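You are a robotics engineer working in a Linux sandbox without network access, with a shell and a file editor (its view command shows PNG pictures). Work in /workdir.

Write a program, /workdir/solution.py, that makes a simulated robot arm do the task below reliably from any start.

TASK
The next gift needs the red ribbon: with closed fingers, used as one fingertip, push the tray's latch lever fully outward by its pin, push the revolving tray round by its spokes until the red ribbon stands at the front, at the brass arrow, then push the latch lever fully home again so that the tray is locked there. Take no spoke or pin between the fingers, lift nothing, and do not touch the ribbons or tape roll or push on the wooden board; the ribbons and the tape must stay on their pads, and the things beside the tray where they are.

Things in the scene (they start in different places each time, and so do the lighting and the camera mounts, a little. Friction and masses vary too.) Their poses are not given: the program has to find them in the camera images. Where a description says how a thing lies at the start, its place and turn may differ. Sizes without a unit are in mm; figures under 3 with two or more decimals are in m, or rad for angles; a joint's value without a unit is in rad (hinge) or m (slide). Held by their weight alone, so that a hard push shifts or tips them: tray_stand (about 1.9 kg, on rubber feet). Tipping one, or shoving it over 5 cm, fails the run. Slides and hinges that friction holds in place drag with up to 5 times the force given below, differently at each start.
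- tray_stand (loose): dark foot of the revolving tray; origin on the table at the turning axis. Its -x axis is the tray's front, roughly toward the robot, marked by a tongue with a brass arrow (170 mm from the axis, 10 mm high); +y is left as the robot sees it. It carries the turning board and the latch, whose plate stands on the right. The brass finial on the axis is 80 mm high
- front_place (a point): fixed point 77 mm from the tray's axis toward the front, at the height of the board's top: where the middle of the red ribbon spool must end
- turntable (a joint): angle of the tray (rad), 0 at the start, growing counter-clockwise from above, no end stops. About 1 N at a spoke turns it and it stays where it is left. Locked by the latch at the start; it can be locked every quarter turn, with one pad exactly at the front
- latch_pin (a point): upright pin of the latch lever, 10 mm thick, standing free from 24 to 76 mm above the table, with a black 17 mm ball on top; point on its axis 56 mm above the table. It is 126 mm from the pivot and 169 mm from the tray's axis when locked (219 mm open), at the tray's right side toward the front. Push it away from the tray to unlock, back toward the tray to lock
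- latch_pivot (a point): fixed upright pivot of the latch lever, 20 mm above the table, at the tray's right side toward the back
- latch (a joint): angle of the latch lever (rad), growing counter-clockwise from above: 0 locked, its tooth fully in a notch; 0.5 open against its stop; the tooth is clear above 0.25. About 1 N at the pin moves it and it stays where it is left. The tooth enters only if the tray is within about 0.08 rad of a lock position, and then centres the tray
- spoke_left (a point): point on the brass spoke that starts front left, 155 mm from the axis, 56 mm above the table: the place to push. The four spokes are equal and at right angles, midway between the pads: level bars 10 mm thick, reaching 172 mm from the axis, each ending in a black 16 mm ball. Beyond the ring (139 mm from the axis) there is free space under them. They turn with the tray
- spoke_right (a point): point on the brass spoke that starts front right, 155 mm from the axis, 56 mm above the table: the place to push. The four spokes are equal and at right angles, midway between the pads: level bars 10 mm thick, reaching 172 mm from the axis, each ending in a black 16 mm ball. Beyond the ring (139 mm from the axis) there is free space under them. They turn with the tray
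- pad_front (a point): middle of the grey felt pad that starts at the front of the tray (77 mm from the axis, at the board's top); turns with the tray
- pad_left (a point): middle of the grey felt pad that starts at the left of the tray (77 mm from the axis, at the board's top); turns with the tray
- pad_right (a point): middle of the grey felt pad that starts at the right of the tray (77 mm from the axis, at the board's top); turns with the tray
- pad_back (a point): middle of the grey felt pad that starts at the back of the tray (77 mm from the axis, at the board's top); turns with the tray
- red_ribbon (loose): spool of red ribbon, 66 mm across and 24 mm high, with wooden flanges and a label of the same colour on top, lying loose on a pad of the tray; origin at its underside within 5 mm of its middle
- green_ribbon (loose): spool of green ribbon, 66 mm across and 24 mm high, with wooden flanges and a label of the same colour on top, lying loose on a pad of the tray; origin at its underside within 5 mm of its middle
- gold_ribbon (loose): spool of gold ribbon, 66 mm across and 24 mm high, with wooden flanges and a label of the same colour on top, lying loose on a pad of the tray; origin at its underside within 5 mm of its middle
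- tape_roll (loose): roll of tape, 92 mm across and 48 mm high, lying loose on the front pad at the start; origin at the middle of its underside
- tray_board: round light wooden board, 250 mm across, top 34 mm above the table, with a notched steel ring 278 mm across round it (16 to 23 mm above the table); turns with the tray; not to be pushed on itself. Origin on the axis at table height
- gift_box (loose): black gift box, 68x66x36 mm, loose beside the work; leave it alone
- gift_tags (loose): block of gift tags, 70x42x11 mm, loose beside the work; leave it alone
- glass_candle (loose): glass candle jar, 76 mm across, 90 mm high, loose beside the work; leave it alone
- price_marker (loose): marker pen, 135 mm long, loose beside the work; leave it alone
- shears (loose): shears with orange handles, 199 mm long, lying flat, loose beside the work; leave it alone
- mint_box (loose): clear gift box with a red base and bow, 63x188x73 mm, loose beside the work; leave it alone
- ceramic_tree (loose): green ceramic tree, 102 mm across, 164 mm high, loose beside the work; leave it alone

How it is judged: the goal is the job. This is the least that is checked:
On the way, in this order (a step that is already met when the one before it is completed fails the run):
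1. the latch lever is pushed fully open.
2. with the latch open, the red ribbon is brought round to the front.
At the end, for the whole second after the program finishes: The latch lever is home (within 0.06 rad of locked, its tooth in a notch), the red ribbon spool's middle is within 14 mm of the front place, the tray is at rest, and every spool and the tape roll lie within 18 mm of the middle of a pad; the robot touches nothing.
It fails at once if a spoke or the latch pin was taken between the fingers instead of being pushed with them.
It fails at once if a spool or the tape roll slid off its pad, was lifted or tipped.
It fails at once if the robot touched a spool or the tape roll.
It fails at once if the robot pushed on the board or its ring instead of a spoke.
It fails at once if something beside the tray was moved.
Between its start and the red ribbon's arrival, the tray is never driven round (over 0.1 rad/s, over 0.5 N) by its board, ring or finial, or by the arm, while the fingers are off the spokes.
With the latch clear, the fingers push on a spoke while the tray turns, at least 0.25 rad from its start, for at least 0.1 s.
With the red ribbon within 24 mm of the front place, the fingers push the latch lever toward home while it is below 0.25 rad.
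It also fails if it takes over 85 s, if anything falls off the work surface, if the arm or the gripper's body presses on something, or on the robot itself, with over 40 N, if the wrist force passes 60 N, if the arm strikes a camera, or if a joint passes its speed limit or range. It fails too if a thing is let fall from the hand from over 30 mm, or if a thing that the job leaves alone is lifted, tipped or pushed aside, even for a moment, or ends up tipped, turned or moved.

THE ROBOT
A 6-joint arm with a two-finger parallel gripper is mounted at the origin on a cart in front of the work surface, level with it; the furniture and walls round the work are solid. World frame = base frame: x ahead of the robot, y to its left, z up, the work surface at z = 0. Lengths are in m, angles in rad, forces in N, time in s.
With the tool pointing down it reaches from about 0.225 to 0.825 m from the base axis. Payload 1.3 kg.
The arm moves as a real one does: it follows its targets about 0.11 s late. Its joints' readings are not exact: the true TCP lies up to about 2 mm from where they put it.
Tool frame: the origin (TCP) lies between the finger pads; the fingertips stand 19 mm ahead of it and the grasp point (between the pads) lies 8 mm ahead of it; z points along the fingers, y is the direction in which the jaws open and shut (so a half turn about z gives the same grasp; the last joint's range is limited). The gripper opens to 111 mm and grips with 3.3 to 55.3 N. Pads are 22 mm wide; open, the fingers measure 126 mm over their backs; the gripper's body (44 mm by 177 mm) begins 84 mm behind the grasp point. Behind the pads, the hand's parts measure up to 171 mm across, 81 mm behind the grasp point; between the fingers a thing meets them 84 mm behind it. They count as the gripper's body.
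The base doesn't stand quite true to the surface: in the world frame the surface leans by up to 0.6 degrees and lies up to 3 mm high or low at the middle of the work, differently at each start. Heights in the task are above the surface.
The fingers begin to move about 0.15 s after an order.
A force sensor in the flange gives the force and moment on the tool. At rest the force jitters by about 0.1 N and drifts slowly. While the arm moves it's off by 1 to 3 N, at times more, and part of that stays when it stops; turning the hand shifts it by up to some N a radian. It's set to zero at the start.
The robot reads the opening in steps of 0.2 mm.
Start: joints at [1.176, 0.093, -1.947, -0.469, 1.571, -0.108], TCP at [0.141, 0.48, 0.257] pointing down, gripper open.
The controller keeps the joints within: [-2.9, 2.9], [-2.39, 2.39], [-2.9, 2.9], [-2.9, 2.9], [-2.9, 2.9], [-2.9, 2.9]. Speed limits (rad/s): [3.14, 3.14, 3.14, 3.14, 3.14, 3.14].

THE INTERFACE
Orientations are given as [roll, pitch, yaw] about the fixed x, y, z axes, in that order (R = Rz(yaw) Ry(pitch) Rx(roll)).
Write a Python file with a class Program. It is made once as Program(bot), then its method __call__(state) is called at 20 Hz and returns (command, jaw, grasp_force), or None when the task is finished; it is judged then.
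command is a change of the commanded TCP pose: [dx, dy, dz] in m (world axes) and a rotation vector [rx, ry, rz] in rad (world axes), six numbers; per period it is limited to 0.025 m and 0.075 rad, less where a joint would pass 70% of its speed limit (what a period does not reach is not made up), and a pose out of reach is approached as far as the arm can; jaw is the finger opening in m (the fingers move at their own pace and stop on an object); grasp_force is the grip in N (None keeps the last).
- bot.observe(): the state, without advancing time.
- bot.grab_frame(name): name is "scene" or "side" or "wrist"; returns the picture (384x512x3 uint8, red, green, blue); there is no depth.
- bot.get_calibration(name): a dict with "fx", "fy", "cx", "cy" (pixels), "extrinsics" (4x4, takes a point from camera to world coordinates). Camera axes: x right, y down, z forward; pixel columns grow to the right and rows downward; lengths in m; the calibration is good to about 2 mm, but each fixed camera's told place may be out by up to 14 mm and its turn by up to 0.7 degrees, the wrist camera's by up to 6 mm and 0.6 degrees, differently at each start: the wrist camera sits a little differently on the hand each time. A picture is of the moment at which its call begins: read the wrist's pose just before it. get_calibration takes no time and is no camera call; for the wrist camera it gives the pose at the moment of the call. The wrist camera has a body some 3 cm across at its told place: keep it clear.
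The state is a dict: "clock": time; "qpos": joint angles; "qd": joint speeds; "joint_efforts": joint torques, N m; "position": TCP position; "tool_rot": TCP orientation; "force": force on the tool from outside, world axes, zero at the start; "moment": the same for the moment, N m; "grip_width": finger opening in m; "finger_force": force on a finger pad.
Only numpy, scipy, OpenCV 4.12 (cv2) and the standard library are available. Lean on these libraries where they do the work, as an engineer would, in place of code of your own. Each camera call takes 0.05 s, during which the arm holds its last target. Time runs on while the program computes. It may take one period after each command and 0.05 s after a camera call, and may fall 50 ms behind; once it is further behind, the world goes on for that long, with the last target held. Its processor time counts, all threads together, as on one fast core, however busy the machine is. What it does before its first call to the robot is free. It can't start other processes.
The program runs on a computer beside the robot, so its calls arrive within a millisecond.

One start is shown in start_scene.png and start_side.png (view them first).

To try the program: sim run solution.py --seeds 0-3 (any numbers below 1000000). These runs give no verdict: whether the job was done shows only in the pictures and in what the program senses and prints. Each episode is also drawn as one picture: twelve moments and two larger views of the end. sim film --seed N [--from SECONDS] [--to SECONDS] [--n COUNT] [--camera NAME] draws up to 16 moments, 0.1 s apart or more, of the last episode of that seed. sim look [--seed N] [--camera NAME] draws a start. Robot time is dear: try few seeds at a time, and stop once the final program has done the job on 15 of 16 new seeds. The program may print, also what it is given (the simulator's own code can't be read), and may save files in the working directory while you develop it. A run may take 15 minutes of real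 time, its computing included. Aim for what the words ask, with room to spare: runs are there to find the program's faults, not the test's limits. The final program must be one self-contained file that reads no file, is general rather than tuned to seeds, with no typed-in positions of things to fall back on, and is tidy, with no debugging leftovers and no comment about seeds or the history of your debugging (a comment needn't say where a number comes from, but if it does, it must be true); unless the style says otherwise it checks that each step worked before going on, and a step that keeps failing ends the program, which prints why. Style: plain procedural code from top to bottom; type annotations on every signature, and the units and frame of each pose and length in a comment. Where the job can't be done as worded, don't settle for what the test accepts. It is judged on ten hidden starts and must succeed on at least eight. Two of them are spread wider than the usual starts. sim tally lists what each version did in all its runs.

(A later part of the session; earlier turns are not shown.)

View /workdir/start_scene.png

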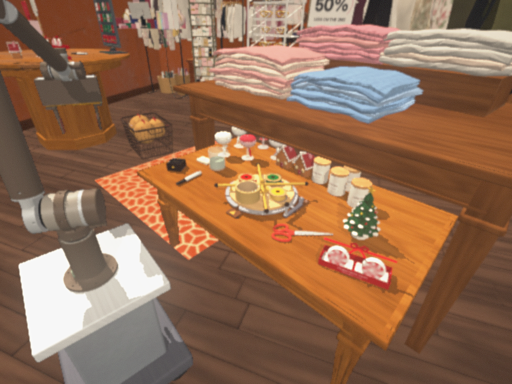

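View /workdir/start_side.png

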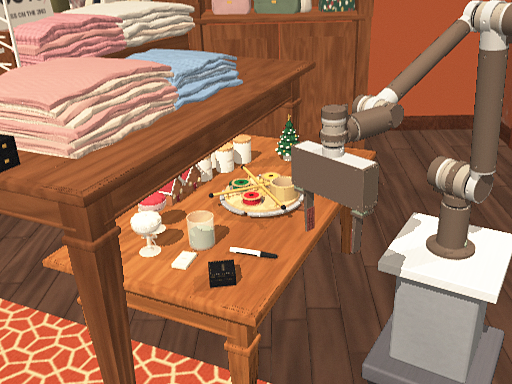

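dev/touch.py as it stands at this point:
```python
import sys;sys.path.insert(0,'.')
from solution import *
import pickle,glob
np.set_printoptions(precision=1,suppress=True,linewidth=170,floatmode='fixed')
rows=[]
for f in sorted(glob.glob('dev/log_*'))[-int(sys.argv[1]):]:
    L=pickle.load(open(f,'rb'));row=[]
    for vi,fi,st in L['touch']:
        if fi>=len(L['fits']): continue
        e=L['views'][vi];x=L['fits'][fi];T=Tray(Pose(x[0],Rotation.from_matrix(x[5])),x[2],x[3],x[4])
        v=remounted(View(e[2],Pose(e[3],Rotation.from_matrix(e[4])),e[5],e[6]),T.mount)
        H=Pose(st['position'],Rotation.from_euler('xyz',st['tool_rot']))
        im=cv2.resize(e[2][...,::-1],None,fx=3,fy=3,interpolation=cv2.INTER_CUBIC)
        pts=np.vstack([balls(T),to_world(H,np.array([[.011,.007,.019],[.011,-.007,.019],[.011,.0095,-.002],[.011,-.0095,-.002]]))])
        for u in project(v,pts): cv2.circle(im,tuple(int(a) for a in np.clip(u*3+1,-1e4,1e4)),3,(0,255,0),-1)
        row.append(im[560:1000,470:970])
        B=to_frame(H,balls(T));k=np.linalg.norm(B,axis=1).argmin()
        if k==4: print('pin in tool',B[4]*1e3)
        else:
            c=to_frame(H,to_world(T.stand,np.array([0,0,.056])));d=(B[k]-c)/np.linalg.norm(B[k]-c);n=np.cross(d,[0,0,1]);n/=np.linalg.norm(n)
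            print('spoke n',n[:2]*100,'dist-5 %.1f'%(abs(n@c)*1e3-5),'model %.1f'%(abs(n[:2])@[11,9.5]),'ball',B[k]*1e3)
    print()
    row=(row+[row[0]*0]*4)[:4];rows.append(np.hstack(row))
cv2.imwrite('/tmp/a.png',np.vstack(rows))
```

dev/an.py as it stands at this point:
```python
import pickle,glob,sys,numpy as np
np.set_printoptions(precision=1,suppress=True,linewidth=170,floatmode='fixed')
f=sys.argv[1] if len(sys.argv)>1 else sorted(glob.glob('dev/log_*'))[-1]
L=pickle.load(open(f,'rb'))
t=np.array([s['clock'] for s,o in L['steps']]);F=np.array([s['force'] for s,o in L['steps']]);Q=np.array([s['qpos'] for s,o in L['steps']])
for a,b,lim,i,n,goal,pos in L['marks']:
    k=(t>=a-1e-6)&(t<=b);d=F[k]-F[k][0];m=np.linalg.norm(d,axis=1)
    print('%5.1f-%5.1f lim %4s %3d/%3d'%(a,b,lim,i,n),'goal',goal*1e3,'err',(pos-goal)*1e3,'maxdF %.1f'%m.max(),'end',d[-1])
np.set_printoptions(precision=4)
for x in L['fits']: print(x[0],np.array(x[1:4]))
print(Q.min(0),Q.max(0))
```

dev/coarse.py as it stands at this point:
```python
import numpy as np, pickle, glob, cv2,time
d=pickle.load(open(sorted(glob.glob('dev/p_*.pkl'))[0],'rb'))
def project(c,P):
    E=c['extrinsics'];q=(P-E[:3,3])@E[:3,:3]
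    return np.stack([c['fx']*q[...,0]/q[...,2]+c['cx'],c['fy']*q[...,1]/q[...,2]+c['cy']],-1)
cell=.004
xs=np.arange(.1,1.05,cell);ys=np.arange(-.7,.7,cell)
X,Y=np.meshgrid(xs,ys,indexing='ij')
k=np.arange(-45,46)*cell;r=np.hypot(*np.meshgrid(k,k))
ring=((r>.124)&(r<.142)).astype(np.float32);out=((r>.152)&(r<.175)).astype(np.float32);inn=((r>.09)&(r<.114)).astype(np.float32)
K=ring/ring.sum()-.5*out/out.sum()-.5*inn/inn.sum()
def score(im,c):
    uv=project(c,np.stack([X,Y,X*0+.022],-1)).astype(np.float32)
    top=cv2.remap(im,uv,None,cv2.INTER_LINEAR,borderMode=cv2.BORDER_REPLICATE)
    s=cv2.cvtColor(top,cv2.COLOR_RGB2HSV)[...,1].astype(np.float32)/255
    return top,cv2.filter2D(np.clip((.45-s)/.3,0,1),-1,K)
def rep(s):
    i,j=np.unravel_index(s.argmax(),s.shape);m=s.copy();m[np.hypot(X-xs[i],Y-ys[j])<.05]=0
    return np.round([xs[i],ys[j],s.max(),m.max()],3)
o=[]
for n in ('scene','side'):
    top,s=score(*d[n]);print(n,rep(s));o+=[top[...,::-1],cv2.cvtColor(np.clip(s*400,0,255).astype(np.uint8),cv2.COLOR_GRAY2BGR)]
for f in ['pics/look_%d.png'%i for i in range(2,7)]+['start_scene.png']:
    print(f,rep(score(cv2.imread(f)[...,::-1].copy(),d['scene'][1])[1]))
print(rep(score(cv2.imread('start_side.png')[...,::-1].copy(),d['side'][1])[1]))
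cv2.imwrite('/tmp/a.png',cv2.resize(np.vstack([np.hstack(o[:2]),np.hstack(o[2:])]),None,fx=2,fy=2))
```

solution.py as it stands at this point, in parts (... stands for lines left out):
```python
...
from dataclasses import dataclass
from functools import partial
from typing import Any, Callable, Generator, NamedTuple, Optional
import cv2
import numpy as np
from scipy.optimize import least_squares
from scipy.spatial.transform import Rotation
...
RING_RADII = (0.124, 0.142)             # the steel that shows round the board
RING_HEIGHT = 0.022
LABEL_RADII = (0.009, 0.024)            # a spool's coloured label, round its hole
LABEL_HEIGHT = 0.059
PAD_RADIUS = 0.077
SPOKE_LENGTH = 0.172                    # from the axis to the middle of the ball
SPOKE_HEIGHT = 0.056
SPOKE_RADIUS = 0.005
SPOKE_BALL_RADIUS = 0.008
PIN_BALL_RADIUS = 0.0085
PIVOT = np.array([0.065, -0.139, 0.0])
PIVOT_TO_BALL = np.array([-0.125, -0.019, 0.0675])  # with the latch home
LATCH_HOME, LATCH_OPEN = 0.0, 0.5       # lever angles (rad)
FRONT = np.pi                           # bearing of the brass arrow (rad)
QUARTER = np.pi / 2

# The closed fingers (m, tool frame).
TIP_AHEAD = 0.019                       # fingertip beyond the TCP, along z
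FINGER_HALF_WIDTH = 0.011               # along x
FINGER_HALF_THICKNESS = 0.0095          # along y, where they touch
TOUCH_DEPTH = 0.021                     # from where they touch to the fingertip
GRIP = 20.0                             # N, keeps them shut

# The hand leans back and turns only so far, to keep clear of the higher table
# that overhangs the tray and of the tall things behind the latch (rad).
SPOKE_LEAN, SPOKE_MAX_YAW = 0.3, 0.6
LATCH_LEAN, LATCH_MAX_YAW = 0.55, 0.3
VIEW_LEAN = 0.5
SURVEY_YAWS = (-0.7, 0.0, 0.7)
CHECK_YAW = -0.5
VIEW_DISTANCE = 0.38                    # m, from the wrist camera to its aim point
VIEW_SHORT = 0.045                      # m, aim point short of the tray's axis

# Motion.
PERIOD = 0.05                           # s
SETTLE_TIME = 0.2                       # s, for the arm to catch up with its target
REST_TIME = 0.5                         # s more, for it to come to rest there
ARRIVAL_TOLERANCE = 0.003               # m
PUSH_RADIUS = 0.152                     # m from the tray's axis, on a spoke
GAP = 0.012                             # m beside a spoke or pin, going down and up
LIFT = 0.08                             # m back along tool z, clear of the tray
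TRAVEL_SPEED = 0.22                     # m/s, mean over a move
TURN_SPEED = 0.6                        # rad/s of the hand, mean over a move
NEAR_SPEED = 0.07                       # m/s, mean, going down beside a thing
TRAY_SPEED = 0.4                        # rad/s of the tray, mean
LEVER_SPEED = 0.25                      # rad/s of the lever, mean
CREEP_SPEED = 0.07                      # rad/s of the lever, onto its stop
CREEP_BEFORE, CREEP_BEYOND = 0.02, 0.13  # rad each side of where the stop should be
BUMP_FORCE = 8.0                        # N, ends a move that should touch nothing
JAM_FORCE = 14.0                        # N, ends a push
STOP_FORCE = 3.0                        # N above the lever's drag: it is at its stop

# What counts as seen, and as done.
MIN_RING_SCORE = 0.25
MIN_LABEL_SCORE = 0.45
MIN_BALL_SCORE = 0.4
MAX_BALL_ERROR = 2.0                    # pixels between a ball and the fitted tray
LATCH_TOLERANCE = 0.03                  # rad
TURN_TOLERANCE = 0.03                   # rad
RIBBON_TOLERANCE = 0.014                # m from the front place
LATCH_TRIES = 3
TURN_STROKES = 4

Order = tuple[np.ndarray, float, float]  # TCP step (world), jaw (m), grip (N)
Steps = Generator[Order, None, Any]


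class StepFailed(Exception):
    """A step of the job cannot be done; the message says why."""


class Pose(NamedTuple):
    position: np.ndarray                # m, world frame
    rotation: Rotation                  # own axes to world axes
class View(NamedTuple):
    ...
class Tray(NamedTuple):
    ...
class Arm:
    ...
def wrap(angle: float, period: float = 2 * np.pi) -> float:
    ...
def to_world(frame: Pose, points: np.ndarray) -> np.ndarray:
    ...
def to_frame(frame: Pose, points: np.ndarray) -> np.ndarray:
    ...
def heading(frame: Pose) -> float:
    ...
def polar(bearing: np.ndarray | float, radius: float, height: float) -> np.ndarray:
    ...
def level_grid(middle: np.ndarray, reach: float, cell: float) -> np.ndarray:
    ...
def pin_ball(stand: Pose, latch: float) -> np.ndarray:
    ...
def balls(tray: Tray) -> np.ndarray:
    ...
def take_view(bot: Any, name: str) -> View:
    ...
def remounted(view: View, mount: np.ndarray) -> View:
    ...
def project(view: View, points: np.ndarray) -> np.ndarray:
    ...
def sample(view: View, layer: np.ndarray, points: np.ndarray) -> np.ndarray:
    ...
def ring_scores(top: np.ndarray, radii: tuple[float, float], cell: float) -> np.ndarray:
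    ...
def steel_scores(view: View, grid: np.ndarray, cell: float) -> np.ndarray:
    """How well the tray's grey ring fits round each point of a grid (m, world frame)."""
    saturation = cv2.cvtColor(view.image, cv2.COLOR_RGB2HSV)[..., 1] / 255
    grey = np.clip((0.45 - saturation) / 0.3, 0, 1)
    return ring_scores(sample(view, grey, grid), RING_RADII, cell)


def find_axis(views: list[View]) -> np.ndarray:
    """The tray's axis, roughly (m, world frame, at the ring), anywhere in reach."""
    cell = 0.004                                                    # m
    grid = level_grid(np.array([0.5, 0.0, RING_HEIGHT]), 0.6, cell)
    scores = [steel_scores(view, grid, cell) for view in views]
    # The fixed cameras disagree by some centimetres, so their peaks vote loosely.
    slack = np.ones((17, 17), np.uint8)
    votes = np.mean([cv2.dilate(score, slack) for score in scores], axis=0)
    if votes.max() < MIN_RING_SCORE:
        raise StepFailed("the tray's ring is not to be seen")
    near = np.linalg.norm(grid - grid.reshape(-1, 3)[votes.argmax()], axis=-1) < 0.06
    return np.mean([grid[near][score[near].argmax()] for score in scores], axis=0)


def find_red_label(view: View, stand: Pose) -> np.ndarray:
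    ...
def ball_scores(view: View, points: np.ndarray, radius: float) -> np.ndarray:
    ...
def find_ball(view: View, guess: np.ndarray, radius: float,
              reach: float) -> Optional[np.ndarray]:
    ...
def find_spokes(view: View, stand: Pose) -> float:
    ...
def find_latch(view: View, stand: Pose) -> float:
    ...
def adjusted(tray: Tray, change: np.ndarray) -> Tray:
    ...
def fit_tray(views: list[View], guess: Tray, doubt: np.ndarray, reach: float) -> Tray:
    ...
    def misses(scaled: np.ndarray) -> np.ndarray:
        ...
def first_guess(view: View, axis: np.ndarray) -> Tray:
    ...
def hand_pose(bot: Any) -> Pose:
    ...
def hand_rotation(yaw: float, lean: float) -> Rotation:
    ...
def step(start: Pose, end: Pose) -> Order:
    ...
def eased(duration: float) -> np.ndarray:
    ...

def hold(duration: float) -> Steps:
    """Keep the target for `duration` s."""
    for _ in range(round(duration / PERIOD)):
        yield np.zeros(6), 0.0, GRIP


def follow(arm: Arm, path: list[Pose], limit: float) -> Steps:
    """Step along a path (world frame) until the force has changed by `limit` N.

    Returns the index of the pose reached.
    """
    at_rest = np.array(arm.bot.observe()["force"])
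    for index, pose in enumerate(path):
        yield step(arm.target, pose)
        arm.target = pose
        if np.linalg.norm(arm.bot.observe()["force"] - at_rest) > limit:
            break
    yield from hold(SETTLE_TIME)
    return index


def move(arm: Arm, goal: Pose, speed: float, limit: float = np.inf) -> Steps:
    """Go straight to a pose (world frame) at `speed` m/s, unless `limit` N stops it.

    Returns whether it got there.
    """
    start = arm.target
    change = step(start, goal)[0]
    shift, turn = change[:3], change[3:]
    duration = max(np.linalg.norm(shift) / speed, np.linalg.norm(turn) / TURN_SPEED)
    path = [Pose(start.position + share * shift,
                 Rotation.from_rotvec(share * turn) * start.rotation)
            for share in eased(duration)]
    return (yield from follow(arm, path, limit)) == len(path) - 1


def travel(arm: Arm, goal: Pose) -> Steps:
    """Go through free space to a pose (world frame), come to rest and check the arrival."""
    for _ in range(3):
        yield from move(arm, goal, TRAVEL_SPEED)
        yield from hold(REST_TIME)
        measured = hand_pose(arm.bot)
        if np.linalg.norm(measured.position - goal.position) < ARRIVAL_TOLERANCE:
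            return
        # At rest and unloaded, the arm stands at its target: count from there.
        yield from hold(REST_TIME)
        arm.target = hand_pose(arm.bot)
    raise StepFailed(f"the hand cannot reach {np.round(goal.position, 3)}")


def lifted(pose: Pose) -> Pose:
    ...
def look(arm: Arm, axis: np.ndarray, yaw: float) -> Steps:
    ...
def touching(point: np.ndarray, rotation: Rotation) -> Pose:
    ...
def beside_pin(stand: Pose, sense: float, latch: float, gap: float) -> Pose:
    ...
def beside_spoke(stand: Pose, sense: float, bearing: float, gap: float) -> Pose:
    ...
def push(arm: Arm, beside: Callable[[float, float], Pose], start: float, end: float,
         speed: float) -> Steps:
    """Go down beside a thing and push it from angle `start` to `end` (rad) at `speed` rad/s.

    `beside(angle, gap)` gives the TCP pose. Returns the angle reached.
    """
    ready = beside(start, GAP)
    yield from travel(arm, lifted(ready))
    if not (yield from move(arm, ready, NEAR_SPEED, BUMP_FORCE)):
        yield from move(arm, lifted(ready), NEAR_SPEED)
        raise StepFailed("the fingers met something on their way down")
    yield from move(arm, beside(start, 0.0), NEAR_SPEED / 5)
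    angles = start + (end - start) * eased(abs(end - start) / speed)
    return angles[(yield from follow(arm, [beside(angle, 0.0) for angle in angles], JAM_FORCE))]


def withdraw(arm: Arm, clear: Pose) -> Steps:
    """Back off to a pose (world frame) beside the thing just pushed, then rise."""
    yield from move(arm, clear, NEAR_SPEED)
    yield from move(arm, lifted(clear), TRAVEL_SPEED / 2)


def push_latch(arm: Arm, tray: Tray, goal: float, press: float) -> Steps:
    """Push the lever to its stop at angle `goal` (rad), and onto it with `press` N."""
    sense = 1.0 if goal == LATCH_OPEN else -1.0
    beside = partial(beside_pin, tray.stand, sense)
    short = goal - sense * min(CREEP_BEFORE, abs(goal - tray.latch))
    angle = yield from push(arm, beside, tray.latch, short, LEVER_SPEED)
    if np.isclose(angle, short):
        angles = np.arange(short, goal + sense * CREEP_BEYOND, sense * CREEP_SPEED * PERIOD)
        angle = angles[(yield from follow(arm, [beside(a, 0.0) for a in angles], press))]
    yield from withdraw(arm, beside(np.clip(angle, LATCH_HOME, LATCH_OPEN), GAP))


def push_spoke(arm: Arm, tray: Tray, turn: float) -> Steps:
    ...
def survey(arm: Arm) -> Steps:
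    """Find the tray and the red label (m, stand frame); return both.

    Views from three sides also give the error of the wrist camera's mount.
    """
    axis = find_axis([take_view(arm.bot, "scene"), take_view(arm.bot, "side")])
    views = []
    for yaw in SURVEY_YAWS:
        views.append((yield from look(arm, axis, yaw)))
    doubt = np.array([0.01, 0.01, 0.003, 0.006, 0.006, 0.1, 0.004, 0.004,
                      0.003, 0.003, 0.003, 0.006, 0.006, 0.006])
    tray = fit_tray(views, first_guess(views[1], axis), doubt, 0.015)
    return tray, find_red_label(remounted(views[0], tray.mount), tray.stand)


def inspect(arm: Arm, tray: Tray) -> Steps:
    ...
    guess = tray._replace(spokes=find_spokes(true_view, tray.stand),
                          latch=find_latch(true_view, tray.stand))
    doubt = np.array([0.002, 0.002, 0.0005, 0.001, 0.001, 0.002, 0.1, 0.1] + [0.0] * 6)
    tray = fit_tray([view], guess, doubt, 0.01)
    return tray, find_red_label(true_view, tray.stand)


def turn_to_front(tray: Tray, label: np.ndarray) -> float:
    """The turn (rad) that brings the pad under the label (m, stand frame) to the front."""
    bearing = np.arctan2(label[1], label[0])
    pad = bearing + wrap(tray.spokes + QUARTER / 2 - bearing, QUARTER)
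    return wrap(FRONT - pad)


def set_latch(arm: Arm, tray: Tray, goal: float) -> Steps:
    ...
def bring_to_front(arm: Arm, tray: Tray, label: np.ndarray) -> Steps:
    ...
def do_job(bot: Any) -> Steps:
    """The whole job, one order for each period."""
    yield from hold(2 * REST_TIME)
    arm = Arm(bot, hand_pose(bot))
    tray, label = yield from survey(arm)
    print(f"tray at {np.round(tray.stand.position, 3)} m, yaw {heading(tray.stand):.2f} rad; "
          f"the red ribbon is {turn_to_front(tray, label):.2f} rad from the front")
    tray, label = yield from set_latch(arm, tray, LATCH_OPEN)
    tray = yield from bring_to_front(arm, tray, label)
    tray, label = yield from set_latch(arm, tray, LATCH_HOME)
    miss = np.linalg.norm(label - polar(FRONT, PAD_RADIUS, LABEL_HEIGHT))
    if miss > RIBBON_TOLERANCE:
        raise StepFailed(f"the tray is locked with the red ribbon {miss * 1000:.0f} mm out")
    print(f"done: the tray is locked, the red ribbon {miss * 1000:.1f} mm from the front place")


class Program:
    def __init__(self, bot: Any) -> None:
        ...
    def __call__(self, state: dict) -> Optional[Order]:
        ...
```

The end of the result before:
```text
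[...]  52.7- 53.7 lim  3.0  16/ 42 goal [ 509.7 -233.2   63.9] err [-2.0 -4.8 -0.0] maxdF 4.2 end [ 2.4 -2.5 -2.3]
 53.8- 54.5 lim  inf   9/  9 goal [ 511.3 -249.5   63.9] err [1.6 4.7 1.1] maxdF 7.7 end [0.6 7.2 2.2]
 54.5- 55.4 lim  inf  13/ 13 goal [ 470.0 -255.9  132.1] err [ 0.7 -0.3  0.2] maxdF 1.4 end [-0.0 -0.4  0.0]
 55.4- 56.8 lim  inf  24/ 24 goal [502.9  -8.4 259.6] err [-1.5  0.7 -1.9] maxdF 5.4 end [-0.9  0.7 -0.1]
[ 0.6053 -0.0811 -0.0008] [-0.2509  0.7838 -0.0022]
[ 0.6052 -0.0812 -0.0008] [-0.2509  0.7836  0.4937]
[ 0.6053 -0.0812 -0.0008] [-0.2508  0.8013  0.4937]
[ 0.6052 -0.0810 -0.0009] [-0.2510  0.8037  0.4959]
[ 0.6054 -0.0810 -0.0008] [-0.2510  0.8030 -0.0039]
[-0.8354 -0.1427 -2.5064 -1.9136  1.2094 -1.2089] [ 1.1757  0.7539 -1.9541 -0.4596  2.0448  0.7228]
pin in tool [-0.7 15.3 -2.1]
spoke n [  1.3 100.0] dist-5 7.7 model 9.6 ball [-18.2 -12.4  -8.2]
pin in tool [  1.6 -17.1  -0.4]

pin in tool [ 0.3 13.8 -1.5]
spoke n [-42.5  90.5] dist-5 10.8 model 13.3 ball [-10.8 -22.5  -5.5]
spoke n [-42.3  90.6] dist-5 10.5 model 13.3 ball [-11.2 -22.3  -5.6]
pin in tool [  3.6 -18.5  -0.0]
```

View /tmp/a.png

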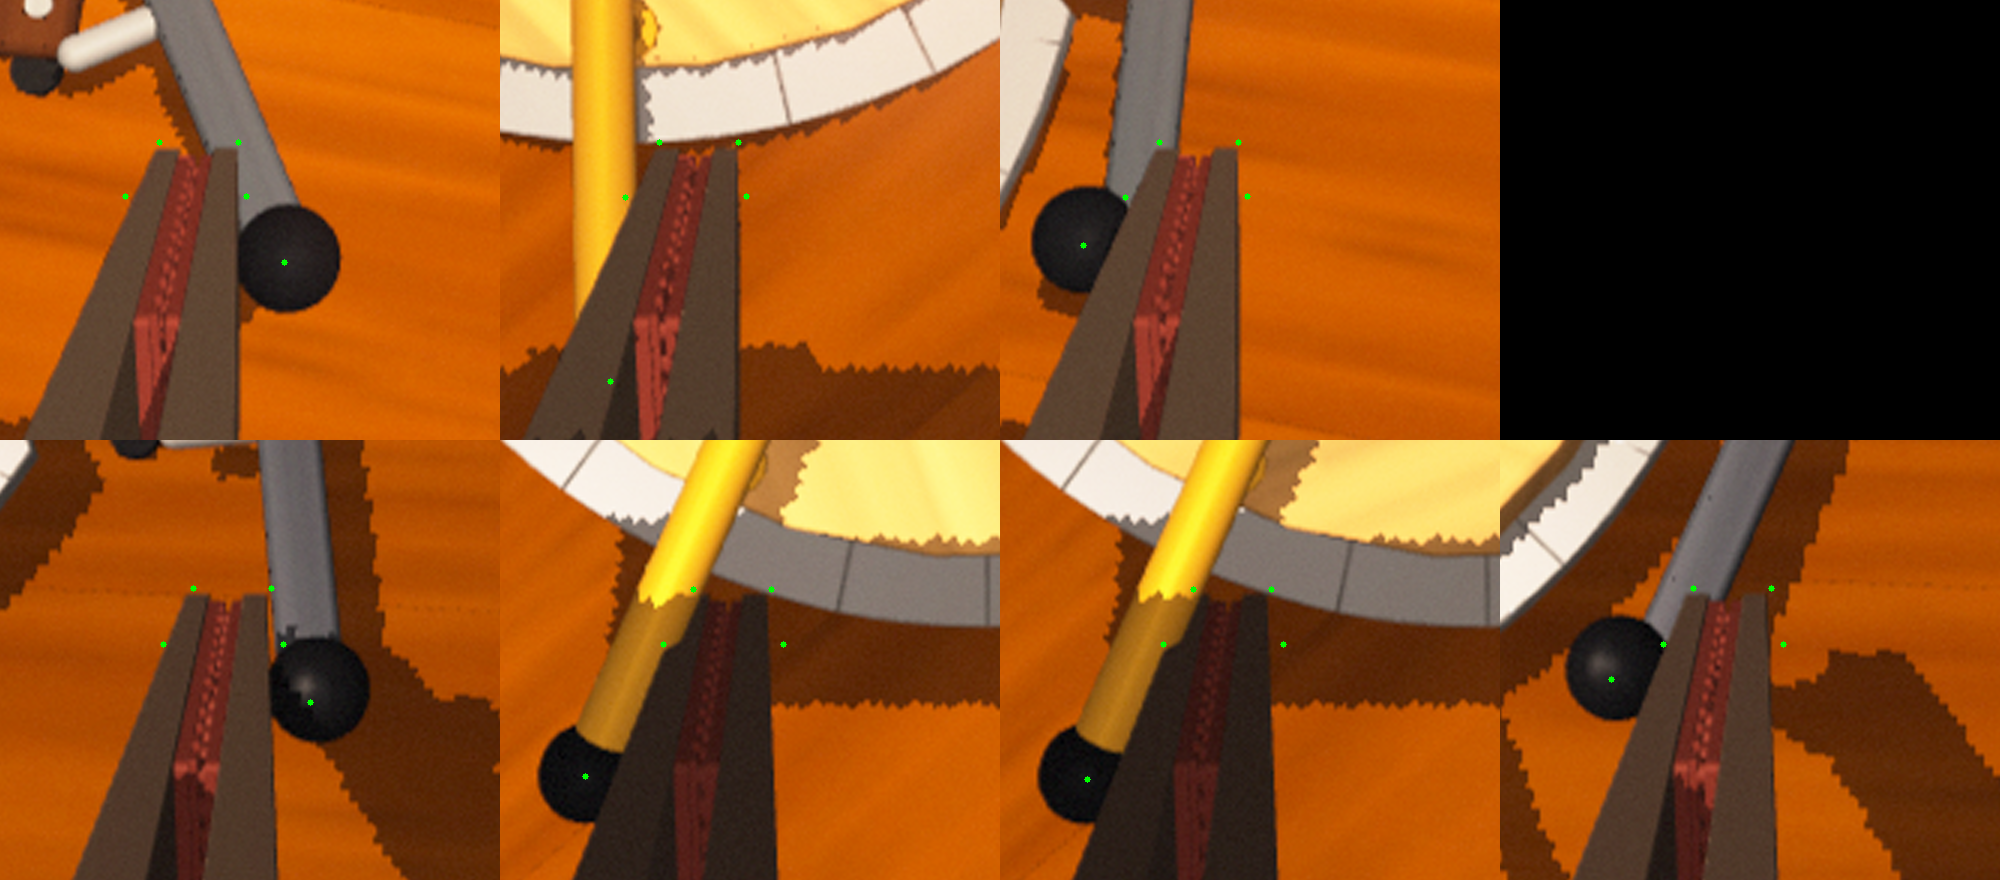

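```bash
cd /workdir; python3 - <<'E'
s=open('solution.py').read()
def rep(a,b):
    global s
    assert s.count(a)==1,(s.count(a),a)
    s=s.replace(a,b)
rep("FINGER_HALF_WIDTH = 0.011               # along x\nFINGER_HALF_THICKNESS = 0.0095          # along y, where they touch",
    "FINGER_HALF_WIDTH = 0.010               # along x, where they touch\nFINGER_HALF_THICKNESS = 0.0075          # along y, where they touch")
rep("ARRIVAL_TOLERANCE = 0.003 ","ARRIVAL_TOLERANCE = 0.008 ")
rep("JAM_FORCE = 14.0 ","JAM_FORCE = 16.0 ")
rep("TURN_TOLERANCE = 0.03                   # rad","TURN_TOLERANCE = 0.04                   # rad, half of what the latch's tooth catches")
rep("CHECK_YAW = -0.5","CHECK_YAWS = (-0.5, -0.1, -0.8)")
rep('''    """Step along a path (world frame) until the force has changed by `limit` N.

    Returns the index of the pose reached.
    """
    at_rest = np.array(arm.bot.observe()["force"])
    for index, pose in enumerate(path):
        yield step(arm.target, pose)
        arm.target = pose
        if np.linalg.norm(arm.bot.observe()["force"] - at_rest) > limit:
            break
''','''    """Step along a path (world frame) until the force against it has grown by `limit` N.

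    Returns the index of the pose reached.
    """
    at_rest = np.array(arm.bot.observe()["force"])
    for index, pose in enumerate(path):
        advance = pose.position - arm.target.position
        yield step(arm.target, pose)
        arm.target = pose
        if (at_rest - arm.bot.observe()["force"]) @ advance > limit * np.linalg.norm(advance):
            break
''')
rep("limit: float = np.inf) -> Steps:","limit: float) -> Steps:")
rep("yield from move(arm, goal, TRAVEL_SPEED)\n","if not (yield from move(arm, goal, TRAVEL_SPEED, CRASH_FORCE)):\n            raise StepFailed(\"the hand met something on its way\")\n")
rep("JAM_FORCE = 16.0                        # N, ends a push\n","JAM_FORCE = 16.0                        # N, ends a push\nCRASH_FORCE = 30.0                      # N, ends a long move, in which the sensor drifts\n")
rep("yield from move(arm, lifted(ready), NEAR_SPEED)","yield from move(arm, lifted(ready), NEAR_SPEED, CRASH_FORCE)")
rep("beside(start, 0.0), NEAR_SPEED / 5)","beside(start, 0.0), NEAR_SPEED / 5, JAM_FORCE)")
rep("move(arm, clear, NEAR_SPEED)","move(arm, clear, NEAR_SPEED / 3, CRASH_FORCE)")
rep("lifted(clear), TRAVEL_SPEED / 2)","lifted(clear), TRAVEL_SPEED / 2, CRASH_FORCE)")
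rep("        angles = np.arange(short, goal + sense * CREEP_BEYOND, sense * CREEP_SPEED * PERIOD)\n",
    "        creep = sense * CREEP_SPEED * PERIOD\n        angles = np.arange(short + creep, goal + sense * CREEP_BEYOND, creep)\n")
a=s.index('    doubt = np.array([0.01, 0.01');b=s.index('def turn_to_front')
s=s[:a]+'''    # Unloaded and at rest, the arm stands at its target; at the start it may not.
    yield from hold(REST_TIME)
    arm.target = hand_pose(arm.bot)
    for view in views:
        try:
            tray = fit_tray(views, first_guess(view, axis), SURVEY_DOUBT, 0.015)
            return tray, find_red_label(remounted(view, tray.mount), tray.stand)
        except StepFailed as failure:
            print(f"trying another view: {failure}")
    raise StepFailed("the tray cannot be made out in any view")


def inspect(arm: Arm, tray: Tray) -> Steps:
    """Look again; return the tray and the red label (m, stand frame) as they are now."""
    for yaw in CHECK_YAWS:
        view = yield from look(arm, tray.stand.position, yaw)
        true_view = remounted(view, tray.mount)
        guess = tray._replace(spokes=find_spokes(true_view, tray.stand),
                              latch=find_latch(true_view, tray.stand))
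        try:
            now = fit_tray([view], guess, CHECK_DOUBT, 0.01)
            return now, find_red_label(true_view, now.stand)
        except StepFailed as failure:
            print(f"trying another view: {failure}")
    raise StepFailed("the tray can no longer be made out in any view")


'''+s[b:]
rep("    yield from hold(2 * REST_TIME)\n","")
rep('''LATCH_TRIES = 3
TURN_STROKES = 4
''','''LATCH_TRIES = 3
TURN_STROKES = 4

# How far a fit is expected to move from its guess (m and rad, ordered as in `adjusted`).
SURVEY_DOUBT = np.array([0.01, 0.01, 0.003, 0.006, 0.006, 0.1, 0.004, 0.004]
                        + [0.003] * 3 + [0.006] * 3)
CHECK_DOUBT = np.array([0.002, 0.002, 0.0005, 0.001, 0.001, 0.002, 0.1, 0.1] + [0.0] * 6)
''')
open('solution.py','w').write(s)
E
cat > dev/aug.py <<'E'
import sys;sys.path.insert(0,'.')
from solution import *
import solution as S,pickle,glob
np.set_printoptions(precision=3,suppress=True,linewidth=170)
rng=np.random.default_rng(0)
A={'id':(1,(1,1,1),0,0),'dark':(.45,(1,1,1),0,0),'bright':(1.5,(1,1,1),0,0),'warm':(1,(1.1,.95,.78),0,0),'cool':(1,(.85,1,1.2),0,0),'haze':(1,(1,1,1),35,0),'blur':(.8,(1,1,1),0,1.2)}
def aug(v,a):
    g,c,o,b=a;im=v.image*np.array(c)*g+o
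    if b: im=cv2.GaussianBlur(im,(0,0),b)
    return v._replace(image=np.clip(im+rng.normal(0,4,im.shape),0,255).astype(np.uint8))
for f in sorted(glob.glob('dev/log_*'))[-int(sys.argv[1]):]:
    L=pickle.load(open(f,'rb'));skip={t[0] for t in L.get('touch',[])}
    V0=[View(e[2],Pose(e[3],Rotation.from_matrix(e[4])),e[5],e[6]) for i,e in enumerate(L['views']) if i not in skip]
    for n,a in A.items():
        V=[aug(v,a) for v in V0]
        g=level_grid(np.array([.5,0,.022]),.6,.004);sc=[steel_scores(v,g,.004) for v in V[:2]]
        vo=np.mean([cv2.dilate(x,np.ones((17,17),np.uint8)) for x in sc],0);far=np.linalg.norm(g[...,:2]-L['fits'][0][0][:2],axis=-1)>.1
        out='%-6s ring %.2f/%.2f '%(n,vo.max(),vo[far].max())
        try:
            ax=find_axis(V[:2])
            T=fit_tray(V[2:5],first_guess(V[2],ax),SURVEY_DOUBT,.015);lab=find_red_label(remounted(V[2],T.mount),T.stand)
            out+='d%s yaw %.3f turn %.2f |'%(((T.stand.position-L['fits'][0][0])*1e3).round(1),heading(T.stand),turn_to_front(T,lab))
            for v in V[5:]:
                tv=remounted(v,T.mount);T=fit_tray([v],T._replace(spokes=find_spokes(tv,T.stand),latch=find_latch(tv,T.stand)),CHECK_DOUBT,.01);lab=find_red_label(tv,T.stand)
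                out+=' %.3f %.3f |'%(T.latch,turn_to_front(T,lab))
            out+=str((lab[:2]*1e3).round())
        except StepFailed as e: out+=' FAIL '+str(e)
        print(out)
E
python3 dev/aug.py 3
```

```text
id     ring 0.37/0.10 d[-0.1  0.  -0. ] yaw -0.284 turn -1.57 | 0.492 -1.568 | 0.490 -0.030 | 0.491 -0.027 | -0.006 -0.014 |[-76.  -7.]
dark   ring 0.36/0.10 d[ 0.   0.1 -0.2] yaw -0.284 turn -1.57 | 0.495 -1.569 | 0.495 -0.031 | 0.495 -0.028 | -0.006 -0.015 |[-76.  -7.]
bright ring 0.34/0.11 d[-0.   0.  -0.2] yaw -0.283 turn -1.57 | 0.493 -1.568 | 0.493 -0.031 | 0.494 -0.027 | -0.005 -0.015 |[-76.  -7.]
warm   ring 0.11/0.08  FAIL the tray's ring is not to be seen
cool   ring 0.25/0.13  FAIL the tray's ring is not to be seen
haze   ring 0.35/0.11 d[ 0.   0.1 -0.3] yaw -0.284 turn -1.57 | 0.495 -1.570 | 0.493 -0.031 | 0.495 -0.028 | -0.005 -0.014 |[-76.  -7.]
blur   ring 0.32/0.10 d[0.1 0.1 0.1] yaw -0.284 turn -1.57 | 0.493 -1.568 | 0.491 -0.031 | 0.493 -0.027 | -0.005 -0.015 |[-76.  -7.]
id     ring 0.41/0.12 d[-0.  0. -0.] yaw 0.216 turn -1.57 | 0.497 -1.570 | 0.496 -0.015 | -0.004 -0.015 |[-82.  -5.]
dark   ring 0.39/0.11 d[ 0.   0.1 -0.2] yaw 0.216 turn -1.57 | 0.497 -1.569 | 0.495 -0.014 | -0.003 -0.015 |[-82.  -5.]
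bright ring 0.43/0.14 d[ 0.1  0.1 -0.2] yaw 0.214 turn -1.57 | 0.499 -1.571 | 0.500 -0.016 | 0.000 -0.016 |[-82.  -6.]
warm   ring 0.09/0.06  FAIL the tray's ring is not to be seen
cool   ring 0.38/0.14 d[ 0. -0. -0.] yaw 0.216 turn -1.57 | 0.498 -1.569 | 0.498 -0.014 | -0.003 -0.015 |[-82.  -5.]
haze   ring 0.43/0.15 d[ 0.1  0.1 -0.2] yaw 0.216 turn -1.57 | 0.501 -1.570 | 0.498 -0.015 | -0.003 -0.016 |[-82.  -5.]
blur   ring 0.33/0.12 d[0.1 0.  0.1] yaw 0.216 turn -1.57 | 0.496 -1.570 | 0.502 -0.014 | -0.003 -0.015 |[-81.  -5.]
id     ring 0.37/0.13 d[0.  0.  0.1] yaw -0.252 turn -3.14 | 0.493 -3.140 | 0.494 -1.588 | 0.494 -0.017 | -0.003 -0.018 |[-79.  -6.]
dark   ring 0.36/0.12 d[ 0.1 -0.1 -0.2] yaw -0.251 turn -3.14 | 0.495 -3.141 | 0.500 -1.588 | 0.499 -0.019 | -0.002 -0.018 |[-78.  -6.]
bright ring 0.36/0.15 d[ 0.1 -0.1  0. ] yaw -0.252 turn -3.14 | 0.496 -3.140 | 0.496 -1.588 | 0.495 -0.019 | -0.004 -0.019 |[-79.  -6.]
warm   ring 0.11/0.08  FAIL the tray's ring is not to be seen
cool   ring 0.29/0.15 d[-0.   0.1  0. ] yaw -0.251 turn -3.14 | 0.493 -3.140 | 0.494 -1.588 | 0.495 -0.018 | -0.005 -0.018 |[-79.  -6.]
haze   ring 0.36/0.14 d[ 0.1  0.  -0.1] yaw -0.252 turn -3.14 | 0.495 -3.140 | 0.496 -1.588 | 0.496 -0.019 | -0.002 -0.019 |[-79.  -6.]
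blur   ring 0.32/0.12 d[ 0.1  0.1 -0.1] yaw -0.252 turn -3.14 | 0.495 -3.141 | 0.497 -1.588 | 0.497 -0.018 | -0.002 -0.017 |[-79.  -6.]
```

```bash
cd /workdir; python3 - <<'E'
s=open('solution.py').read()
a=s.index('    saturation = cv2');b=s.index('def find_axis')
s=s[:a]+'''    # In any light, steel is a narrow band that is bluer than the wood on both sides.
    blueness = np.log((view.image[..., 2] + 20.0) / (view.image[..., 0] + 20.0))
    width = 2 * round(0.02 / cell) + 1
    bands = cv2.morphologyEx(sample(view, blueness, grid), cv2.MORPH_TOPHAT,
                             cv2.getStructuringElement(cv2.MORPH_ELLIPSE, (width, width)))
    return ring_scores(np.clip(bands / 0.3, 0, 1), RING_RADII, cell)


'''+s[b:]
open('solution.py','w').write(s)
E
python3 dev/aug.py 3 | cut -c1-120; cat > dev/lk.py <<'E'
import sys;sys.path.insert(0,'.')
from solution import *
import pickle,glob
e=pickle.load(open(sorted(glob.glob('dev/log_*'))[0],'rb'))['views'][0]
g=level_grid(np.array([.5,0,.022]),.6,.004)
for i in range(2,23):
    v=View(cv2.imread('pics/look_%d.png'%i)[...,::-1].copy(),Pose(e[3],Rotation.from_matrix(e[4])),e[5],e[6]);s=steel_scores(v,g,.004);p=g.reshape(-1,3)[s.argmax()]
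    print(p.round(3),'%.2f %.2f'%(s.max(),s[np.linalg.norm(g-p,axis=-1)>.06].max()))
E
python3 dev/lk.py
```

```text
id     ring 0.35/0.13 d[-0.1  0.  -0. ] yaw -0.284 turn -1.57 | 0.492 -1.568 | 0.490 -0.030 | 0.491 -0.027 | -0.006 -0.0
dark   ring 0.32/0.13 d[-0.   0.1 -0.2] yaw -0.284 turn -1.57 | 0.493 -1.569 | 0.495 -0.031 | 0.493 -0.028 | -0.005 -0.0
bright ring 0.34/0.16 d[ 0.   0.  -0.1] yaw -0.283 turn -1.57 | 0.493 -1.568 | 0.493 -0.031 | 0.494 -0.027 | -0.006 -0.0
warm   ring 0.34/0.15 d[ 0.1  0.  -0.1] yaw -0.283 turn -1.57 | 0.493 -1.569 | 0.491 -0.030 | 0.493 -0.027 | -0.007 -0.0
cool   ring 0.36/0.14 d[0.  0.  0.1] yaw -0.283 turn -1.57 | 0.492 -1.568 | 0.491 -0.030 | 0.491 -0.027 | -0.009 -0.014 
haze   ring 0.36/0.15 d[ 0.   0.1 -0.3] yaw -0.284 turn -1.57 | 0.495 -1.570 | 0.493 -0.031 | 0.495 -0.028 | -0.005 -0.0
blur   ring 0.37/0.14 d[0.  0.  0.1] yaw -0.284 turn -1.57 | 0.493 -1.568 | 0.492 -0.030 | 0.494 -0.028 | -0.007 -0.015 
id     ring 0.42/0.16 d[-0.  0. -0.] yaw 0.216 turn -1.57 | 0.497 -1.570 | 0.496 -0.014 | -0.003 -0.015 |[-82.  -5.]
dark   ring 0.36/0.13 d[-0.   0.  -0.2] yaw 0.216 turn -1.57 | 0.497 -1.569 | 0.497 -0.014 | -0.000 -0.016 |[-82.  -5.]
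bright ring 0.39/0.14 d[ 0.   0.1 -0.3] yaw 0.215 turn -1.57 | 0.499 -1.570 | 0.500 -0.016 | 0.000 -0.016 |[-82.  -6.]
warm   ring 0.41/0.15 d[ 0. -0.  0.] yaw 0.216 turn -1.57 | 0.498 -1.570 | 0.497 -0.015 | -0.002 -0.016 |[-82.  -5.]
cool   ring 0.41/0.15 d[ 0.1 -0.1 -0.1] yaw 0.216 turn -1.57 | 0.498 -1.569 | 0.498 -0.014 | -0.001 -0.015 |[-82.  -5.]
haze   ring 0.42/0.15 d[ 0.2  0.  -0.1] yaw 0.215 turn -1.57 | 0.501 -1.570 | 0.497 -0.015 | -0.002 -0.016 |[-82.  -5.]
blur   ring 0.43/0.16 d[0.2 0.1 0.1] yaw 0.216 turn -1.57 | 0.496 -1.569 | 0.501 -0.014 | -0.003 -0.015 |[-82.  -6.]
id     ring 0.33/0.16 d[0.  0.  0.1] yaw -0.252 turn -3.14 | 0.493 -3.140 | 0.494 -1.588 | 0.494 -0.017 | -0.003 -0.018 
dark   ring 0.29/0.14 d[ 0.1 -0.1 -0.2] yaw -0.251 turn -3.14 | 0.495 -3.141 | 0.500 -1.588 | 0.499 -0.019 | -0.002 -0.0
bright ring 0.31/0.16 d[-0. -0. -0.] yaw -0.251 turn -3.14 | 0.495 -3.140 | 0.495 -1.587 | 0.494 -0.019 | -0.004 -0.018 
warm   ring 0.31/0.17 d[ 0.1 -0.1 -0. ] yaw -0.251 turn -3.14 | 0.494 -3.140 | 0.492 -1.587 | 0.495 -0.017 | -0.003 -0.0
cool   ring 0.33/0.15 d[0.  0.1 0.1] yaw -0.251 turn -3.14 | 0.492 -3.140 | 0.495 -1.588 | 0.494 -0.018 | -0.005 -0.018 
haze   ring 0.33/0.17 d[ 0.1  0.  -0.1] yaw -0.252 turn -3.14 | 0.495 -3.140 | 0.496 -1.588 | 0.496 -0.019 | -0.002 -0.0
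blur   ring 0.32/0.13 d[ 0.1  0.1 -0.1] yaw -0.252 turn -3.14 | 0.495 -3.141 | 0.497 -1.588 | 0.497 -0.018 | -0.002 -0.0
[0.56  0.028 0.022] 0.46 0.21
[ 0.604 -0.072  0.022] 0.38 0.18
[ 0.564 -0.016  0.022] 0.39 0.19
[0.552 0.108 0.022] 0.43 0.15
[ 0.568 -0.04   0.022] 0.31 0.19
[0.556 0.012 0.022] 0.40 0.18
[0.584 0.08  0.022] 0.35 0.17
[ 0.576 -0.028  0.022] 0.42 0.17
[ 0.592 -0.04   0.022] 0.39 0.17
[ 0.52  -0.004  0.022] 0.43 0.16
[0.576 0.04  0.022] 0.39 0.20
[0.552 0.052 0.022] 0.38 0.23
[ 0.58  -0.072  0.022] 0.47 0.18
[ 0.564 -0.06   0.022] 0.33 0.18
[ 0.576 -0.076  0.022] 0.36 0.20
[ 0.588 -0.072  0.022] 0.47 0.20
[0.568 0.092 0.022] 0.40 0.16
[0.564 0.1   0.022] 0.40 0.18
[ 0.628 -0.044  0.022] 0.44 0.17
[0.508 0.096 0.022] 0.40 0.19
[ 0.556 -0.172  0.022] 0.38 0.19
```

```bash
cd /workdir; sed -i 's/^MIN_RING_SCORE = 0.25/MIN_RING_SCORE = 0.2/' solution.py; cat solution.py dev/tail.py > dev/logged.py; sim run dev/logged.py --seeds 25,20,11,15; python3 dev/touch.py 4; for f in $(ls dev/log_* | tail -4); do echo $f; python3 dev/an.py $f | grep -v "lim 30"; done
```

```text
seed 25: ran (45.61 s, 0.61 s of it while the program computed)
  peaks (forces smoothed over 0.04 s; joint_speed as a share of its limit): {'wrist_N': 8.59, 'joint_speed': 0.63}
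  printed:
    tray at [ 0.588 -0.135  0.001] m, yaw -0.07 rad; the red ribbon is 1.57 rad from the front
    latch pushed to 0.493 rad
    tray turned, -0.001 rad to go
    latch pushed to -0.006 rad
    done: the tray is locked, the red ribbon 4.4 mm from the front place
    dev/log_1799215330266.pkl
seed 20: ran (44.57 s, 0.62 s of it while the program computed)
  peaks (forces smoothed over 0.04 s; joint_speed as a share of its limit): {'wrist_N': 10.94, 'joint_speed': 0.62}
  printed:
    tray at [ 0.599 -0.075  0.002] m, yaw 0.02 rad; the red ribbon is -1.57 rad from the front
    latch pushed to 0.497 rad
    tray turned, -0.004 rad to go
    latch pushed to -0.007 rad
    done: the tray is locked, the red ribbon 3.0 mm from the front place
    dev/log_1799215327946.pkl
seed 11: ran (43.99 s, 0.64 s of it while the program computed)
  peaks (forces smoothed over 0.04 s; joint_speed as a share of its limit): {'wrist_N': 6.79, 'joint_speed': 0.64}
  printed:
    tray at [ 0.585  0.104 -0.003] m, yaw -0.29 rad; the red ribbon is -1.57 rad from the front
    latch pushed to 0.496 rad
    tray turned, -0.013 rad to go
    latch pushed to -0.006 rad
    done: the tray is locked, the red ribbon 2.4 mm from the front place
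    dev/log_1799215326055.pkl
seed 15: ran (44.33 s, 0.62 s of it while the program computed)
  peaks (forces smoothed over 0.04 s; joint_speed as a share of its limit): {'wrist_N': 6.35, 'joint_speed': 0.63}
  printed:
    tray at [0.585 0.04  0.001] m, yaw -0.27 rad; the red ribbon is 1.57 rad from the front
    latch pushed to 0.496 rad
    tray turned, 0.003 rad to go
    latch pushed to -0.002 rad
    done: the tray is locked, the red ribbon 3.0 mm from the front place
    dev/log_1799215328195.pkl
seed 11 drawn, picture: /workdir/pics/film_11_11.png
seed 15 drawn, picture: /workdir/pics/film_11_15.png
seed 20 drawn, picture: /workdir/pics/film_11_20.png
seed 25 drawn, picture: /workdir/pics/film_11_25.png
4 run
pin in tool [ 1.9 15.1 -1.6]
spoke n [-46.0  88.8] dist-5 9.4 model 13.5 ball [-10.3 -21.6  -5.2]
pin in tool [  2.2 -17.4  -0.8]

pin in tool [-0.3 14.9 -2.1]
spoke n [-17.3  98.5] dist-5 8.1 model 11.3 ball [-16.9 -16.3  -6.5]
pin in tool [  2.3 -17.3  -0.4]

pin in tool [ 0.7 14.9 -1.7]
spoke n [ -0.1 100.0] dist-5 6.5 model 9.5 ball [-17.9  11.5  -8.0]
pin in tool [  1.9 -17.1  -0.7]

pin in tool [ 0.9 14.8 -1.4]
spoke n [11.8 99.3] dist-5 8.0 model 10.7 ball [-16.2  15.0  -6.8]
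pin in tool [  1.6 -17.6  -0.2]

dev/log_1799215326055.pkl
 10.4- 11.7 lim  8.0  21/ 21 goal [482.5  -1.6  63.2] err [-0.2 -0.0  0.1] maxdF 1.1 end [-0.3  0.0 -0.4]
 11.7- 12.8 lim 16.0  16/ 16 goal [483.9 -13.5  63.2] err [-0.5 -0.2 -1.5] maxdF 0.9 end [-0.1  0.1 -0.3]
 12.8- 14.8 lim 16.0  37/ 37 goal [486.0 -74.2  63.2] err [-0.3  0.0 -0.3] maxdF 3.6 end [-1.0  1.5  0.5]
 14.8- 15.7 lim  3.0  12/ 41 goal [487.7 -79.6  63.2] err [-0.9  2.7 -0.3] maxdF 5.3 end [-3.9  3.3  1.2]
 21.9- 23.2 lim  8.0  21/ 21 goal [463.2  10.7  51.7] err [-0.6  0.1 -0.1] maxdF 1.4 end [-0.2 -0.7 -0.2]
 23.2- 24.3 lim 16.0  16/ 16 goal [457.5  21.2  51.7] err [ 1.1 -1.6  0.6] maxdF 4.3 end [ 3.8 -1.8 -0.9]
 24.3- 28.4 lim 16.0  77/ 77 goal [497.8 229.7  51.6] err [-0.3  0.5 -0.0] maxdF 8.7 end [-7.8  3.7 -0.9]
 33.7- 35.0 lim  8.0  21/ 21 goal [ 495.6 -119.1   63.5] err [-0.0 -0.1  0.1] maxdF 1.5 end [-0.3  0.2  0.3]
 35.0- 36.0 lim 16.0  16/ 16 goal [ 494.2 -107.2   63.5] err [ 0.2 -1.0  0.4] maxdF 2.5 end [ 1.5 -1.7  0.1]
 36.0- 38.1 lim 16.0  36/ 36 goal [483.0 -48.6  63.5] err [-0.1 -0.2 -0.1] maxdF 1.5 end [ 0.1 -0.3 -0.7]
 38.1- 38.8 lim  3.0  10/ 41 goal [483.3 -43.8  63.5] err [-0.3 -3.3 -0.0] maxdF 4.5 end [-1.8 -4.0  0.3]
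[ 0.5847  0.1043 -0.0026] [-0.2862  0.7843 -0.0035]
[ 0.5846  0.1045 -0.0024] [-0.2862  0.7841  0.4963]
[ 0.5846  0.1045 -0.0024] [-0.2863  0.7982  0.4947]
[ 0.5846  0.1042 -0.0024] [-0.2860  0.7973 -0.0062]
[-0.5187 -0.0181 -2.6507 -2.2831  1.1071 -0.8502] [ 1.1735  0.8084 -1.9541 -0.4596  1.9747  1.0770]
dev/log_1799215327946.pkl
 10.1- 11.4 lim  8.0  21/ 21 goal [ 536.2 -206.1   68.0] err [-0.2 -0.1  0.1] maxdF 1.4 end [-0.3 -0.2  0.2]
 11.4- 12.4 lim 16.0  16/ 16 goal [ 539.7 -217.6   68.0] err [-0.1  0.0 -0.0] maxdF 0.9 end [-0.4  0.4 -0.2]
 12.4- 14.6 lim 16.0  37/ 37 goal [ 559.6 -274.2   68.0] err [0.9 1.7 0.3] maxdF 6.6 end [0.5 5.2 0.3]
 14.6- 15.4 lim  3.0  13/ 41 goal [ 563.1 -279.2   68.0] err [-0.0  3.1  0.1] maxdF 7.5 end [-5.5  3.0  4.0]
 22.0- 23.3 lim  8.0  21/ 21 goal [ 512.3 -202.0   56.3] err [ 0.5 -0.2  0.5] maxdF 1.9 end [ 0.5  0.2 -0.2]
 23.3- 24.4 lim 16.0  16/ 16 goal [ 503.7 -193.7   56.3] err [-0.2 -0.6 -0.3] maxdF 3.2 end [ 1.8 -1.8 -1.7]
 24.4- 28.5 lim 16.0  77/ 77 goal [480.2  20.4  56.4] err [0.3 0.4 0.6] maxdF 6.9 end [-0.9 -3.3  3.1]
 33.8- 35.1 lim  8.0  21/ 21 goal [ 577.5 -316.4   67.9] err [0.6 0.9 0.3] maxdF 1.2 end [-0.4  0.2  0.1]
 35.1- 36.2 lim 16.0  16/ 16 goal [ 573.9 -305.0   67.9] err [-1.5 -2.2 -1.9] maxdF 5.6 end [ 2.3 -3.5 -3.4]
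 36.2- 38.3 lim 16.0  37/ 37 goal [ 545.5 -251.8   67.9] err [0.3 0.3 0.2] maxdF 3.5 end [-2.0 -0.6  0.7]
 38.3- 39.2 lim  3.0  14/ 41 goal [ 544.0 -245.4   67.9] err [-0.5 -3.1  0.2] maxdF 3.9 end [ 1.6 -3.1 -0.9]
[ 0.5990 -0.0750  0.0023] [ 0.0158  0.7849 -0.0014]
[ 0.5987 -0.0749  0.0023] [0.0158 0.7845 0.4968]
[ 0.5988 -0.0749  0.0022] [0.0155 0.7891 0.4960]
[ 0.5983 -0.0734  0.0022] [ 0.0144  0.7819 -0.0065]
[-0.7873 -0.1488 -2.5296 -1.8627  1.2286 -1.2305] [ 1.1722  0.7795 -1.9101 -0.4596  2.0655  0.6780]
dev/log_1799215328195.pkl
 10.4- 11.7 lim  8.0  21/ 21 goal [484.0 -67.8  66.7] err [-0.1  0.9  0.0] maxdF 0.9 end [-0.2 -0.2 -0.1]
 11.7- 12.8 lim 16.0  16/ 16 goal [485.6 -79.7  66.7] err [-0.3  0.1 -1.0] maxdF 0.7 end [ 0.4 -0.1 -0.2]
 12.8- 14.9 lim 16.0  37/ 37 goal [ 488.4 -140.3   66.3] err [-0.2 -0.2 -0.1] maxdF 2.4 end [-0.9  1.1  0.1]
 14.9- 15.8 lim  3.0  14/ 41 goal [ 490.4 -146.5   66.2] err [-0.0  3.5  0.1] maxdF 5.1 end [-3.9  3.0  1.5]
 21.1- 22.4 lim  8.0  21/ 21 goal [536.2 185.8  56.5] err [-0.4  0.2 -0.1] maxdF 1.9 end [0.4 0.3 0.5]
 22.4- 23.5 lim 16.0  16/ 16 goal [525.8 180.0  56.5] err [ 0.0  0.3 -0.2] maxdF 1.4 end [ 0.4  0.8 -1.0]
 23.5- 27.6 lim 16.0  77/ 77 goal [446.8 -23.5  55.6] err [-0.8 -1.1 -0.7] maxdF 4.7 end [-2.0  2.7  0.5]
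 33.9- 35.2 lim  8.0  21/ 21 goal [ 498.7 -185.2   66.2] err [0.6 1.5 0.1] maxdF 1.5 end [-0.2  0.3 -0.4]
 35.2- 36.3 lim 16.0  16/ 16 goal [ 497.2 -173.3   66.2] err [-0.3 -1.7  0.2] maxdF 1.4 end [ 1.0 -0.5  0.6]
 36.3- 38.4 lim 16.0  37/ 37 goal [ 485.2 -114.8   66.6] err [ 0.1 -0.0  0.2] maxdF 2.9 end [ 0.5 -1.1 -0.9]
 38.4- 39.2 lim  3.0  11/ 41 goal [ 485.5 -109.6   66.6] err [-0.2 -3.6  0.2] maxdF 4.3 end [ 0.8 -4.0 -0.2]
[0.5848 0.0399 0.0014] [-0.2750  0.7844 -0.0031]
[0.5848 0.0399 0.0014] [-0.2750  0.7840  0.4961]
[0.5847 0.0399 0.0013] [-0.2750  0.7827  0.4957]
[0.5848 0.0399 0.0013] [-0.2745  0.7813 -0.0024]
[-0.6623 -0.0695 -2.6197 -2.1950  1.1288 -0.9815] [ 1.1757  0.7713 -1.9541 -0.4596  2.0099  0.9793]
dev/log_1799215330266.pkl
 11.8- 13.1 lim  8.0  21/ 21 goal [ 511.6 -260.0   67.4] err [-0.2 -0.0  0.1] maxdF 1.4 end [-0.5 -0.3 -0.5]
 13.1- 14.1 lim 16.0  16/ 16 goal [ 515.1 -271.4   67.4] err [-0.0 -0.0  0.0] maxdF 1.2 end [-0.4  1.0  0.4]
 14.1- 16.2 lim 16.0  37/ 37 goal [ 529.9 -330.2   67.2] err [0.3 0.3 0.3] maxdF 3.8 end [ 0.9  2.3 -1.0]
 16.2- 17.0 lim  3.0  10/ 41 goal [ 532.2 -334.4   67.2] err [-0.4  1.7  0.0] maxdF 7.9 end [-5.7  3.4  4.3]
 22.3- 23.6 lim  8.0  21/ 21 goal [510.4  -2.6  55.8] err [-0.4  0.4 -0.0] maxdF 1.3 end [0.0 0.3 0.8]
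 23.6- 24.6 lim 16.0  16/ 16 goal [501.3 -10.4  55.9] err [ 0.0  0.8 -1.1] maxdF 2.5 end [ 1.8  0.6 -1.7]
 24.6- 28.7 lim 16.0  77/ 77 goal [ 464.7 -223.7   56.0] err [-0.6 -1.5  0.2] maxdF 4.9 end [-3.4  0.1  1.9]
 35.4- 36.6 lim  8.0  21/ 21 goal [ 547.6 -372.6   67.0] err [0.4 0.5 0.3] maxdF 2.1 end [-1.0  1.5  1.0]
 36.6- 37.7 lim 16.0  16/ 16 goal [ 544.1 -361.1   67.0] err [-0.9 -1.1 -1.1] maxdF 4.3 end [ 1.8 -3.1 -2.2]
 37.7- 39.8 lim 16.0  36/ 36 goal [ 520.9 -306.3   67.2] err [0.6 0.3 0.6] maxdF 2.3 end [1.2 0.0 0.6]
 39.8- 40.4 lim  3.0   8/ 41 goal [ 520.3 -302.4   67.2] err [ 0.3 -2.3  0.8] maxdF 5.7 end [ 4.2 -3.3 -1.6]
[ 0.5880 -0.1350  0.0011] [-0.0750  0.7834 -0.0034]
[ 0.5879 -0.1352  0.0011] [-0.0750  0.7835  0.4931]
[ 0.5880 -0.1351  0.0010] [-0.0750  0.7860  0.4928]
[ 0.5880 -0.1351  0.0009] [-0.0749  0.7843 -0.0055]
[-0.8989 -0.2456 -2.5298 -1.8599  1.2749 -1.3935] [ 1.1764  0.7757 -1.8766 -0.4585  2.0774  0.5594]
```

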